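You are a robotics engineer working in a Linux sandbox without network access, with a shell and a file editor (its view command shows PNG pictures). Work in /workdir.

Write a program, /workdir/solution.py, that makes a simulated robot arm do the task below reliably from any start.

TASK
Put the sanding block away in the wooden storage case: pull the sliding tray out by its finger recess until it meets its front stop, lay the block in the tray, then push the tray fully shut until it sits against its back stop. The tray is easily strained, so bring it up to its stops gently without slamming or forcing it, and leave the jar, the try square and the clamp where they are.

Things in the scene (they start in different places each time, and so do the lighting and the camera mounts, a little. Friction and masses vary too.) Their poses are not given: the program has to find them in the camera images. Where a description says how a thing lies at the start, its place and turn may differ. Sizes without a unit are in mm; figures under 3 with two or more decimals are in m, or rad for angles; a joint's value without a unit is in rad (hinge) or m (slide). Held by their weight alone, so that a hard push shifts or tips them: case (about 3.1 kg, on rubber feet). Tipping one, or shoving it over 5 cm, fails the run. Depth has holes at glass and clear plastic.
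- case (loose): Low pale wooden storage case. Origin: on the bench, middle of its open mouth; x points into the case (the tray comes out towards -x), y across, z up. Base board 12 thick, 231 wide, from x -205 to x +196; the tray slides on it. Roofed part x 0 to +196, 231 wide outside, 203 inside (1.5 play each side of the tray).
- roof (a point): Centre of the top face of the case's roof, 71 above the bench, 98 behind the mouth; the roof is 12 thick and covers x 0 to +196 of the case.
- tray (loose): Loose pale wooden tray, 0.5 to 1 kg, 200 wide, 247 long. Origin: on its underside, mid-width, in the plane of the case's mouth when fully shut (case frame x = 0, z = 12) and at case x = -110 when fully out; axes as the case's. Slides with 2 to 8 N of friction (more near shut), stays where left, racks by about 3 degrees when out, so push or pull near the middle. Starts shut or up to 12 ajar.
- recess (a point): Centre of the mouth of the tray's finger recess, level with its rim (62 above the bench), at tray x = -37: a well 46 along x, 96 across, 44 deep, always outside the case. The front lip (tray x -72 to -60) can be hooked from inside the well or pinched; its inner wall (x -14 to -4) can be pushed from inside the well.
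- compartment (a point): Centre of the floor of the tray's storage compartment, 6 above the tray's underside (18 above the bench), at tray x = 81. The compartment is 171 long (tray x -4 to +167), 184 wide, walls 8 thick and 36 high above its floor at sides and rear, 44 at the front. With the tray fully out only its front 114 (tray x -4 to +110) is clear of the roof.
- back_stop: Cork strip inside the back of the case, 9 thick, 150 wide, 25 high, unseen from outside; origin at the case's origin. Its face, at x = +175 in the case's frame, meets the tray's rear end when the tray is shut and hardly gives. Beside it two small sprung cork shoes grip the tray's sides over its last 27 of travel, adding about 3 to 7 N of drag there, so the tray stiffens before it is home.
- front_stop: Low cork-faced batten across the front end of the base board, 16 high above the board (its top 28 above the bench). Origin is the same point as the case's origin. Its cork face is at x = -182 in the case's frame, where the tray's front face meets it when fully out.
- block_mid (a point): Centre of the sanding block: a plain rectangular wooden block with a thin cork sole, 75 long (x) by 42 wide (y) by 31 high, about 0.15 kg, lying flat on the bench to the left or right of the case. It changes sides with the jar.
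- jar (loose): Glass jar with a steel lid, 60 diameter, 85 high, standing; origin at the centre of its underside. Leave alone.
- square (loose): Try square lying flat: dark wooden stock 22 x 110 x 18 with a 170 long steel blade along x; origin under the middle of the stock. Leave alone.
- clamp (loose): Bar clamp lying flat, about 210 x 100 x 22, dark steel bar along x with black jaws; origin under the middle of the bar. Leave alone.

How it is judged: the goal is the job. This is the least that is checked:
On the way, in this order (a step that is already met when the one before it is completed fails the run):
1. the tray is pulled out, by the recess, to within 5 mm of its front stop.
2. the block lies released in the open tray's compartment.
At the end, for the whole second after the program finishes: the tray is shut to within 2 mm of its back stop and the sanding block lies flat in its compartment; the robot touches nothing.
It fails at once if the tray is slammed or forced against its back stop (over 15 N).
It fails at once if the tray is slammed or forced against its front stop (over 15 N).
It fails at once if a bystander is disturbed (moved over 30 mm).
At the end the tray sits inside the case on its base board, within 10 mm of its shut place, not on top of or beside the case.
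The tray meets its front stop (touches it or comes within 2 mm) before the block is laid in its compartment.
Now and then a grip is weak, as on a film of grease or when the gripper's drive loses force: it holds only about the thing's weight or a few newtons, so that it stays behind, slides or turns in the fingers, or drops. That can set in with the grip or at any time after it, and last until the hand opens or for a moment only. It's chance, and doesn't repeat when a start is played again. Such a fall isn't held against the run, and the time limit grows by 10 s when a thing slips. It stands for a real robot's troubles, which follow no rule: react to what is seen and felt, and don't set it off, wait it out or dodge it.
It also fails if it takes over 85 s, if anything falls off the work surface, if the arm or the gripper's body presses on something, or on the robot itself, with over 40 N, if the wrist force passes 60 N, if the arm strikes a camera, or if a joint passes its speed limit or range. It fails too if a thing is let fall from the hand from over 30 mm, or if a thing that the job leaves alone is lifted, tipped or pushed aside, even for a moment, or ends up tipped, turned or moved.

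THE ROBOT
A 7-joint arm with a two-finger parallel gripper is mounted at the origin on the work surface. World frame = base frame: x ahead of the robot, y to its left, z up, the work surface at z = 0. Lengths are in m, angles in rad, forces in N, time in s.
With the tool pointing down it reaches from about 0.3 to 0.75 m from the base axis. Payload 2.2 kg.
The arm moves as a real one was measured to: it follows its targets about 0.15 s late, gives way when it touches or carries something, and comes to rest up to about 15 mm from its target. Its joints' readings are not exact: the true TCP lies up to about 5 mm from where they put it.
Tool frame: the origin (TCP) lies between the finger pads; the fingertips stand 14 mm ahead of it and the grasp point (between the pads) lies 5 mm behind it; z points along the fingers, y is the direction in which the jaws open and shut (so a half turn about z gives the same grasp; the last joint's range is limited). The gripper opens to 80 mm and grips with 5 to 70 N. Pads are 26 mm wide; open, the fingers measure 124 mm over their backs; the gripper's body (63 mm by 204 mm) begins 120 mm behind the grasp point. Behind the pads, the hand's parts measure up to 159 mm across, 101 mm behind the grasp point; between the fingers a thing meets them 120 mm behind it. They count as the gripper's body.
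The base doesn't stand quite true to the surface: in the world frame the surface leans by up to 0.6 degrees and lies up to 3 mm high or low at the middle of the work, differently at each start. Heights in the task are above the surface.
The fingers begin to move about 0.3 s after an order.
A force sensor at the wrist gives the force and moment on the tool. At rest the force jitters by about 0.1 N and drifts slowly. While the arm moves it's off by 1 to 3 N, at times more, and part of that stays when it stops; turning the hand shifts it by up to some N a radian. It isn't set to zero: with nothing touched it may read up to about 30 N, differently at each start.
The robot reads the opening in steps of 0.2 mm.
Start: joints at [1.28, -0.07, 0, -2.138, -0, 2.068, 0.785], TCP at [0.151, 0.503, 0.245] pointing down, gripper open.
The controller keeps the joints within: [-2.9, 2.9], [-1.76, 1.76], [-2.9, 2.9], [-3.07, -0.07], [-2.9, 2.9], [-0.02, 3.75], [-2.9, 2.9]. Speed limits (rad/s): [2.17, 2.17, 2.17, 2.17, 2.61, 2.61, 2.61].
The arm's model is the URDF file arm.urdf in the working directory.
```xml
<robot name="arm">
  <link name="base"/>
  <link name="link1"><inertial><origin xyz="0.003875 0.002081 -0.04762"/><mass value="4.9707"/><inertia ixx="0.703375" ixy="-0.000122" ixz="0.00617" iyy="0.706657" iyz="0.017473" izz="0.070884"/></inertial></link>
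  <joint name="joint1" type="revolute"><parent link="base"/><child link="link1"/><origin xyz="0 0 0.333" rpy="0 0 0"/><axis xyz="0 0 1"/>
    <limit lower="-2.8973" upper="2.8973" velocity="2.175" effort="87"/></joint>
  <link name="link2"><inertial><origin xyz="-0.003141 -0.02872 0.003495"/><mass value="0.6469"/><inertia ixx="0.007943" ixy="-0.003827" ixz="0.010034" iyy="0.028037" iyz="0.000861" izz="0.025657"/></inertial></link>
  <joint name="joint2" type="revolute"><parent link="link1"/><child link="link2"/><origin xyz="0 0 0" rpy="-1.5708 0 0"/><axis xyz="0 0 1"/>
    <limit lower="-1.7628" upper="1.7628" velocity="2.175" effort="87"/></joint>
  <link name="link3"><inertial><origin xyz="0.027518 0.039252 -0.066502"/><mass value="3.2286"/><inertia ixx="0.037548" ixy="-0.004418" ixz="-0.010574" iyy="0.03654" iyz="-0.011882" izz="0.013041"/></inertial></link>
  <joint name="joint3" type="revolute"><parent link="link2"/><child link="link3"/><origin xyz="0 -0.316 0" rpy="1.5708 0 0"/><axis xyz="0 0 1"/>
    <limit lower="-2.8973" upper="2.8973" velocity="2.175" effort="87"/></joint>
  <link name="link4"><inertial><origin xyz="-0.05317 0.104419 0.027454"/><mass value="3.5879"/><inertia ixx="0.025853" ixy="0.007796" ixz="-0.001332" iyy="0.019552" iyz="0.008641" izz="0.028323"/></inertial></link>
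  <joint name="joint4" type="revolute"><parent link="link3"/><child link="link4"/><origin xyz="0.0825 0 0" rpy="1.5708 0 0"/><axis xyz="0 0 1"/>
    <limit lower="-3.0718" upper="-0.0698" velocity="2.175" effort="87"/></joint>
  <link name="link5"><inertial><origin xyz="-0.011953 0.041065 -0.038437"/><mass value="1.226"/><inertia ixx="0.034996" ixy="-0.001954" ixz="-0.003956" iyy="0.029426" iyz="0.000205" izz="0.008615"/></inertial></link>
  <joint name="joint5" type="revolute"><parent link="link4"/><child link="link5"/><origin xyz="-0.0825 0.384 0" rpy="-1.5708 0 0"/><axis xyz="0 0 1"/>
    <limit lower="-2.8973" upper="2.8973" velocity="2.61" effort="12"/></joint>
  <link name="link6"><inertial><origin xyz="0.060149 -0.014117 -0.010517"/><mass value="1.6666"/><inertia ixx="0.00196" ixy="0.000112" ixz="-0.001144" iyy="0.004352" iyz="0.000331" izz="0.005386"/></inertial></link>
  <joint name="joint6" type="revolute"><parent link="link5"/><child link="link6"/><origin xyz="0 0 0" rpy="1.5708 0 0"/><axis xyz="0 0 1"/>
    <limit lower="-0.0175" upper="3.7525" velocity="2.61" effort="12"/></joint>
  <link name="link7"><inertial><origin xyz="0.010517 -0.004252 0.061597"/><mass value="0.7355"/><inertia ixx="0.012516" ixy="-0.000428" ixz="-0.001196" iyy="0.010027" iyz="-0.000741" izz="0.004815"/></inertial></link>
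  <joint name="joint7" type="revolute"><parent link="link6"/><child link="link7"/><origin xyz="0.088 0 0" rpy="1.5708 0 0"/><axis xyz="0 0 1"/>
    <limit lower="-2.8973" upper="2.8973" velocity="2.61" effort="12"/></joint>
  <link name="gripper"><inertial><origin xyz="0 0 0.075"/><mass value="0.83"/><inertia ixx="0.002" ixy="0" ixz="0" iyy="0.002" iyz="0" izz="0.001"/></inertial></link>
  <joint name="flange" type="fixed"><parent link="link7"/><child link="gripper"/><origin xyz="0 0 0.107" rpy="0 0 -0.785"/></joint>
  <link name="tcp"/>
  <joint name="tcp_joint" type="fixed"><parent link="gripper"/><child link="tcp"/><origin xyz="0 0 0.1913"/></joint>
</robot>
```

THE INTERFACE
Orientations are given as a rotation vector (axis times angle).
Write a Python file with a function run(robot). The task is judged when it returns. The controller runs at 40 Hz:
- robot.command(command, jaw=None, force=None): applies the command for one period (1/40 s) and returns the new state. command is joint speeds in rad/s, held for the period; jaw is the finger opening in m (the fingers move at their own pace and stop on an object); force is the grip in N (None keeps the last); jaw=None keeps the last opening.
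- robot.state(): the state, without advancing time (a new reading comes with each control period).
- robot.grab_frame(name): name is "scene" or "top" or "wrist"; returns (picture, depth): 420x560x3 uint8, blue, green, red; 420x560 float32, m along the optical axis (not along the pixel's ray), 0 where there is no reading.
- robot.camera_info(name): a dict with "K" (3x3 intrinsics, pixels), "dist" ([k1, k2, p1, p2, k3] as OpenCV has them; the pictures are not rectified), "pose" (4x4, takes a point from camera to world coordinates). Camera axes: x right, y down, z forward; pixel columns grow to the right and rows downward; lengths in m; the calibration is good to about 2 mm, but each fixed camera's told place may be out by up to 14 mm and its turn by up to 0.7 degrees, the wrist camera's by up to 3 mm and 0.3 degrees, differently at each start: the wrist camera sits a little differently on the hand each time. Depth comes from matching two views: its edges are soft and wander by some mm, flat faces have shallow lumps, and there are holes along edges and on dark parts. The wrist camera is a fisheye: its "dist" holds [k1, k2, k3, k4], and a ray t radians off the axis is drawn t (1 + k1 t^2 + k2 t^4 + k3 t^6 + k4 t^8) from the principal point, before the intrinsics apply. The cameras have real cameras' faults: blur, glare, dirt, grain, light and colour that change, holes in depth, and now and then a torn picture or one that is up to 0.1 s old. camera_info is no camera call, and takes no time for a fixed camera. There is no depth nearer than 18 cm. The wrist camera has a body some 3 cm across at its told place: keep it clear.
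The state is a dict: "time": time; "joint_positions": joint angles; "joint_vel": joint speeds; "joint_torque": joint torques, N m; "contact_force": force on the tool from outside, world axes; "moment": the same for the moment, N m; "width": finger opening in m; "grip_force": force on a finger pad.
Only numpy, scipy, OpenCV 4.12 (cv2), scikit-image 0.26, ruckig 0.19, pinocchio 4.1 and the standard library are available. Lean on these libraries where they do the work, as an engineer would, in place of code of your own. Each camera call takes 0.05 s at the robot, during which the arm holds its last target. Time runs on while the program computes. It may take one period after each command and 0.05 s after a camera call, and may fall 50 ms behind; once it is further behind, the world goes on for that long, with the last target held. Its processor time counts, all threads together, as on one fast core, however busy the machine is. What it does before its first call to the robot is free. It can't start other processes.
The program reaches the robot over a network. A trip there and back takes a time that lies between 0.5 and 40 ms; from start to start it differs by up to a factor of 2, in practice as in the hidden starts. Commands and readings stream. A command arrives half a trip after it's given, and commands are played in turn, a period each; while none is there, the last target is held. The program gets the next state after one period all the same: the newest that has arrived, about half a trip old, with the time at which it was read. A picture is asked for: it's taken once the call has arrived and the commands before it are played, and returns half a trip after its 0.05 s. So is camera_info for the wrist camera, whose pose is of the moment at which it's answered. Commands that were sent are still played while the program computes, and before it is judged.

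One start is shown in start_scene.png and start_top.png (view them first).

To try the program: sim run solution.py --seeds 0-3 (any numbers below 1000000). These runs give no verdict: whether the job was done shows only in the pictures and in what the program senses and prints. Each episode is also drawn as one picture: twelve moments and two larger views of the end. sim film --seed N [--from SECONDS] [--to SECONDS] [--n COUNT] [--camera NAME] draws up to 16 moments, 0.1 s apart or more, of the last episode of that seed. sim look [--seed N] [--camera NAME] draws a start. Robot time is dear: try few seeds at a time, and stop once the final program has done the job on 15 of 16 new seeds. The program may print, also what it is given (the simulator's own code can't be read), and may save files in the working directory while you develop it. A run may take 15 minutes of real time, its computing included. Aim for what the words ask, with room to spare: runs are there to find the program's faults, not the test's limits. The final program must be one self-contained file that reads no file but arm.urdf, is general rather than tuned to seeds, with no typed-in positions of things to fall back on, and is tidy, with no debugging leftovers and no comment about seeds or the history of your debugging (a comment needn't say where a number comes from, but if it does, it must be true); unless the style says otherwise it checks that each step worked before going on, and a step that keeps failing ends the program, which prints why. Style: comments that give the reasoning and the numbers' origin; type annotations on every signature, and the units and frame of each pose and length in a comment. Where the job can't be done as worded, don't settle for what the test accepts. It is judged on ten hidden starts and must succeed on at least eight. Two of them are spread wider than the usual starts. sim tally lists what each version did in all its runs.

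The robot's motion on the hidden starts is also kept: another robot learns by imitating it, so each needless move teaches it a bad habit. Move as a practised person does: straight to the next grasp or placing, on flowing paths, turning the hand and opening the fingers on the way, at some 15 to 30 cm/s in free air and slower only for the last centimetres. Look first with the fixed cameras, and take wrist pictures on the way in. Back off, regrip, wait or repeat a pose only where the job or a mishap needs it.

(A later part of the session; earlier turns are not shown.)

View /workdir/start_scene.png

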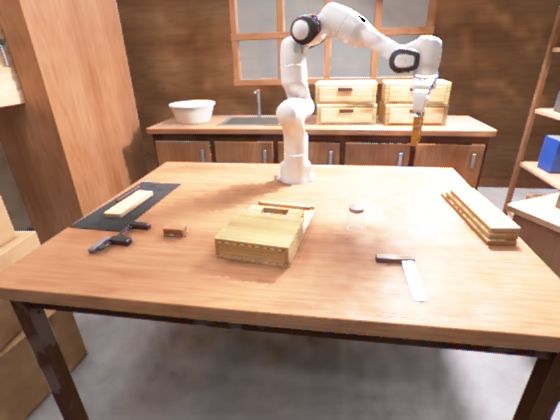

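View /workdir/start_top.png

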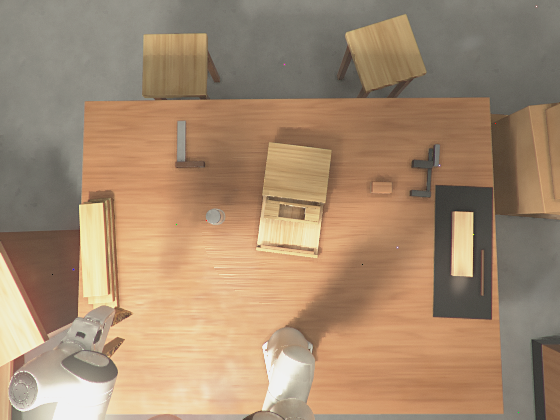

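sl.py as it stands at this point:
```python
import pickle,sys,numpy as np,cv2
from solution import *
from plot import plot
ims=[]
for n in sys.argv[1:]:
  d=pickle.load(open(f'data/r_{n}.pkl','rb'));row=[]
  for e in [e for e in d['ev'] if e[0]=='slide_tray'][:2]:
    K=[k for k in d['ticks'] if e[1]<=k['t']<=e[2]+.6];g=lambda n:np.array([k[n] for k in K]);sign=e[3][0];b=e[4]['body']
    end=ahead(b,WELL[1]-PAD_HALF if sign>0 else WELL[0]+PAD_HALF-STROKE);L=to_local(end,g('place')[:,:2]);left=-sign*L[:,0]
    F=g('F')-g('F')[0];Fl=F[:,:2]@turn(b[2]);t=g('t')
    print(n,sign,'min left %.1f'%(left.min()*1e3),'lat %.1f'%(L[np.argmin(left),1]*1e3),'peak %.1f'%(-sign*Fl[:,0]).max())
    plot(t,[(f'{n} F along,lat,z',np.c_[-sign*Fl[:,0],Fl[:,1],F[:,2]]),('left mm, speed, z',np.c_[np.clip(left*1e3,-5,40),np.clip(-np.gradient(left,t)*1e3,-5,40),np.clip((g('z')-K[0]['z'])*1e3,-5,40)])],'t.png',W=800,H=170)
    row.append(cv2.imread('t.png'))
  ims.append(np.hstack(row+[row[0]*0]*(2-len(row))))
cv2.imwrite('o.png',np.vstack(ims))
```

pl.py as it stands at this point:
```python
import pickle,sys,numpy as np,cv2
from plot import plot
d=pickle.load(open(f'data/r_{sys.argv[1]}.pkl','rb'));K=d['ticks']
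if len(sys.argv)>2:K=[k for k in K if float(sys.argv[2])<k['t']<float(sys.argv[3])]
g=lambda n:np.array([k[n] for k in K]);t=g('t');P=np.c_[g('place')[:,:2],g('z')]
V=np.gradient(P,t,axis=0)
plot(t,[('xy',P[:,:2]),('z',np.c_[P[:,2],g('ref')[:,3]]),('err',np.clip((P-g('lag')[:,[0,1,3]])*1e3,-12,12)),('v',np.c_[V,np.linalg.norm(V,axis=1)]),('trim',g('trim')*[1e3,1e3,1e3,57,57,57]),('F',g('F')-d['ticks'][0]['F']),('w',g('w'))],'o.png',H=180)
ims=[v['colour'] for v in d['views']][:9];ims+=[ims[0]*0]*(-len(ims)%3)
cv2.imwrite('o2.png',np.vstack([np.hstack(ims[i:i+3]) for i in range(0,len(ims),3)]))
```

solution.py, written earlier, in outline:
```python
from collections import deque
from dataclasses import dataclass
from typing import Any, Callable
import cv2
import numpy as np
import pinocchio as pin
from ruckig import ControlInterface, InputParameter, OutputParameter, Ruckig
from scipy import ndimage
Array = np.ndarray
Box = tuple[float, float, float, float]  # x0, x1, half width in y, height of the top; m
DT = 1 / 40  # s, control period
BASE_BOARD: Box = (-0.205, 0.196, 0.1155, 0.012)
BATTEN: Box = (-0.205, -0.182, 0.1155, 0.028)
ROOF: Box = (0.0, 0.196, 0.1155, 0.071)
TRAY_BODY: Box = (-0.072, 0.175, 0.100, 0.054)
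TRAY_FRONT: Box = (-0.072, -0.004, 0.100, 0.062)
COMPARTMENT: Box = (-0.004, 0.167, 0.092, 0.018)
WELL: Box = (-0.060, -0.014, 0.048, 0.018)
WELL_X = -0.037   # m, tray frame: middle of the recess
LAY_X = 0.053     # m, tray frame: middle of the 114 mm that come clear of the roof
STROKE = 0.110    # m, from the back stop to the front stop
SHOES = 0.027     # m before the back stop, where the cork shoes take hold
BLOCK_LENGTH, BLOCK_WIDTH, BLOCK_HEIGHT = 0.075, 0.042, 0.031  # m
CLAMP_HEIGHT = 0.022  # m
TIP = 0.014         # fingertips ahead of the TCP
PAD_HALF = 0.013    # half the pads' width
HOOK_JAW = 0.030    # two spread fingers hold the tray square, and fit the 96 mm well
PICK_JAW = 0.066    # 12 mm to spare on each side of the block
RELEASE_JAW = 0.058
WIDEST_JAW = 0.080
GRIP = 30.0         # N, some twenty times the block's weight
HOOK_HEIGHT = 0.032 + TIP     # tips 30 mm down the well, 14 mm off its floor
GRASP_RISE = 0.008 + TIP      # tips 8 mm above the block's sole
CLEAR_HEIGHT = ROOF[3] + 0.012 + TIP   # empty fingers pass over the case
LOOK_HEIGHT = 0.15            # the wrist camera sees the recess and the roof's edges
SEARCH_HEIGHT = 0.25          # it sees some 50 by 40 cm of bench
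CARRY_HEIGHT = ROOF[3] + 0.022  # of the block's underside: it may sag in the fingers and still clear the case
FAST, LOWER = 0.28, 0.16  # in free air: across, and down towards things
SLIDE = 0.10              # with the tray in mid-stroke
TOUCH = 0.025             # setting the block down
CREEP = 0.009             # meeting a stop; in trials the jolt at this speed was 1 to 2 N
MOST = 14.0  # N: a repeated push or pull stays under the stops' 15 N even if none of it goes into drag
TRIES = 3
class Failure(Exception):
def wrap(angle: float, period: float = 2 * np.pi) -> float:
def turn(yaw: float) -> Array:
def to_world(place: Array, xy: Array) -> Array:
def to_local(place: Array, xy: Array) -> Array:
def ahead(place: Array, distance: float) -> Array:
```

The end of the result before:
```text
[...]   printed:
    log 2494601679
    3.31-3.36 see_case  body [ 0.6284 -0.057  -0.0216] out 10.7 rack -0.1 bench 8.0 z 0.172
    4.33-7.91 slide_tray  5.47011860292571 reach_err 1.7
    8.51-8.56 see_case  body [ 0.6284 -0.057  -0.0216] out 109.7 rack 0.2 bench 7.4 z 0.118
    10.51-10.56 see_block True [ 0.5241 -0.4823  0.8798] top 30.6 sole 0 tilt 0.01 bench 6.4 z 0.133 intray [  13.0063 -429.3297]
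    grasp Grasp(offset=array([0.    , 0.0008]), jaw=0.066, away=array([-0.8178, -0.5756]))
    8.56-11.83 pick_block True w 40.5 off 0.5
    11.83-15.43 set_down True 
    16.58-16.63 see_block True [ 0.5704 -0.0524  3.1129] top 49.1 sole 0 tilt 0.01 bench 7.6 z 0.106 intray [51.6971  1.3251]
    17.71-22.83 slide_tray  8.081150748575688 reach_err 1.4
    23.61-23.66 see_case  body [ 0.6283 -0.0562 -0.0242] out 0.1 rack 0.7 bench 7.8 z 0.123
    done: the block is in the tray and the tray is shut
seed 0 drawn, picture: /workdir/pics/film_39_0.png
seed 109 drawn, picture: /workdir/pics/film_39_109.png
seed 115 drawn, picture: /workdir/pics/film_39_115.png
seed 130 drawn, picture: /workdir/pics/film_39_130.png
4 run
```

```bash
cd /workdir; cat > c5.py <<'E'
import pickle,cv2,numpy as np,sys
from solution import *
np.set_printoptions(precision=1,suppress=True,linewidth=170)
ims=[]
for n in sys.argv[1:]:
    d=pickle.load(open(f'data/r_{n}.pkl','rb'));fr,i=d['fixed'][0];V=View(fr,i,i['pose'],.003);c=survey_case(V);b=find_block(V,c,c.body[:2],.55)
    A,B=[cv2.GaussianBlur(x[...,2].astype(np.float32),(0,0),.8) for x in (fr[0],d['end'])]
    g=lattice(.3,.9,-.56,.56,.002);xy,h=V.probe(g,.02);ok=(h-c.heights(xy,.03)>.010)&(np.linalg.norm(g-b.place[:2],axis=-1)>.05)
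    l,k=ndimage.label(ndimage.binary_dilation(ndimage.binary_opening(ok,iterations=3),iterations=14));out=[]
    for j in range(1,k+1):
        r,cc=V._project(g[l==j],.02)[:2];m=np.zeros(A.shape,np.uint8);m[r,cc]=1;m=cv2.morphologyEx(m,cv2.MORPH_CLOSE,np.ones((3,3)))
        r,cc=V._project(b.place[:2]+lattice(-.045,.045,-.045,.045,.002),.03)[:2];m[r,cc]=0
        if m.sum()<350:continue
        try: s,W=cv2.findTransformECC(A,B,np.eye(2,3,dtype=np.float32),cv2.MOTION_TRANSLATION,(3,50,1e-4),m,1);out.append(f'{g[l==j].mean(0)*100}cm shift {np.linalg.norm(W[:,2])*3.8:.1f}mm cc{s:.2f}')
        except Exception: out.append('x')
    print(n,*out,sep=' | ')
    e=[e for e in d['ev'] if e[0]=='pick_block'][0];k0=[k for k in d['ticks'] if k['t']<=e[2]][-1]
    K=[k for k in d['ticks'] if e[2]<k['t']<e[2]+1 and k['z']<k0['z']+.025][-9::2];print('   lift',[((np.r_[k['place'][:2]-k0['place'][:2],k['z']-k0['z']])*1e3).round(1).tolist() for k in K])
    N=lambda a:cv2.resize(np.clip(a[100:290,130:480]/np.median(a[100:290,130:480])*128,0,255).astype(np.uint8),None,fx=2,fy=2,interpolation=cv2.INTER_CUBIC)
    ims.append(np.dstack([N(B),N(B),N(A)]))
ims+=[ims[0]*0]*(len(ims)%2)
cv2.imwrite('o3.png',np.vstack([np.hstack(ims[i:i+2]) for i in range(0,len(ims),2)]))
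E
L=$(grep -o 'log [0-9]*' l1|cut -c5-); python3 c5.py $L; python3 sl.py $L; cp o.png o4.png; python3 pl.py 2494424596
```

View /workdir/o3.png

View /workdir/o4.png

View /workdir/o.png

```text
2494424596 | [48.  33.5]cm shift 0.8mm cc0.62 | [ 56.9 -46.9]cm shift 1.0mm cc0.96 | [65.1 41.4]cm shift 6.2mm cc0.89
   lift [[0.4, 0.0, 0.8], [1.0, 0.6, 2.9], [2.2, 1.2, 7.3], [3.0, 2.2, 14.0], [3.3, 3.3, 22.6]]
2494574473 | [ 45.3 -38.1]cm shift 1.0mm cc0.99 | [45.9 34.2]cm shift 0.0mm cc0.97 | [ 51.8 -48.6]cm shift 0.3mm cc0.99 | [71.2 40.2]cm shift 1.5mm cc0.96
   lift [[0.4, -0.2, 0.7], [1.7, -0.5, 3.1], [3.5, -0.4, 7.7], [4.5, 0.3, 14.4], [4.8, 1.3, 22.7]]
2494387774 | [48.  33.4]cm shift 0.1mm cc0.95 | [ 53.  -41.7]cm shift 2.5mm cc0.94 | [ 61.8 -31.7]cm shift 0.0mm cc1.00 | [71.3 42.2]cm shift 0.6mm cc1.00
   lift [[-0.0, -0.7, 0.6], [0.1, -2.1, 3.0], [0.2, -4.1, 7.8], [-0.3, -5.6, 14.9], [-1.1, -6.3, 23.6]]
2494601679 | [47.  36.8]cm shift 1.1mm cc0.94 | [ 59.1 -45.4]cm shift 2.2mm cc0.94 | [ 68.1 -35.9]cm shift 0.1mm cc1.00 | [67.1 45.3]cm shift 0.7mm cc0.99
   lift [[-0.1, -1.2, 0.8], [-0.0, -2.9, 3.1], [-0.2, -4.8, 7.9], [-0.7, -6.2, 15.0], [-1.1, -6.7, 23.9]]
2494424596 -1 min left -0.8 lat 2.1 peak 6.0
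2494424596 1 min left 0.4 lat -0.8 peak 9.0
2494574473 -1 min left -1.9 lat 0.6 peak 5.2
2494574473 1 min left 2.2 lat -2.1 peak 7.5
2494387774 -1 min left 2.2 lat -1.3 peak 5.2
2494387774 1 min left -1.6 lat 1.6 peak 6.6
2494601679 -1 min left 1.7 lat 1.2 peak 6.6
2494601679 1 min left -1.5 lat -2.3 peak 10.0
```

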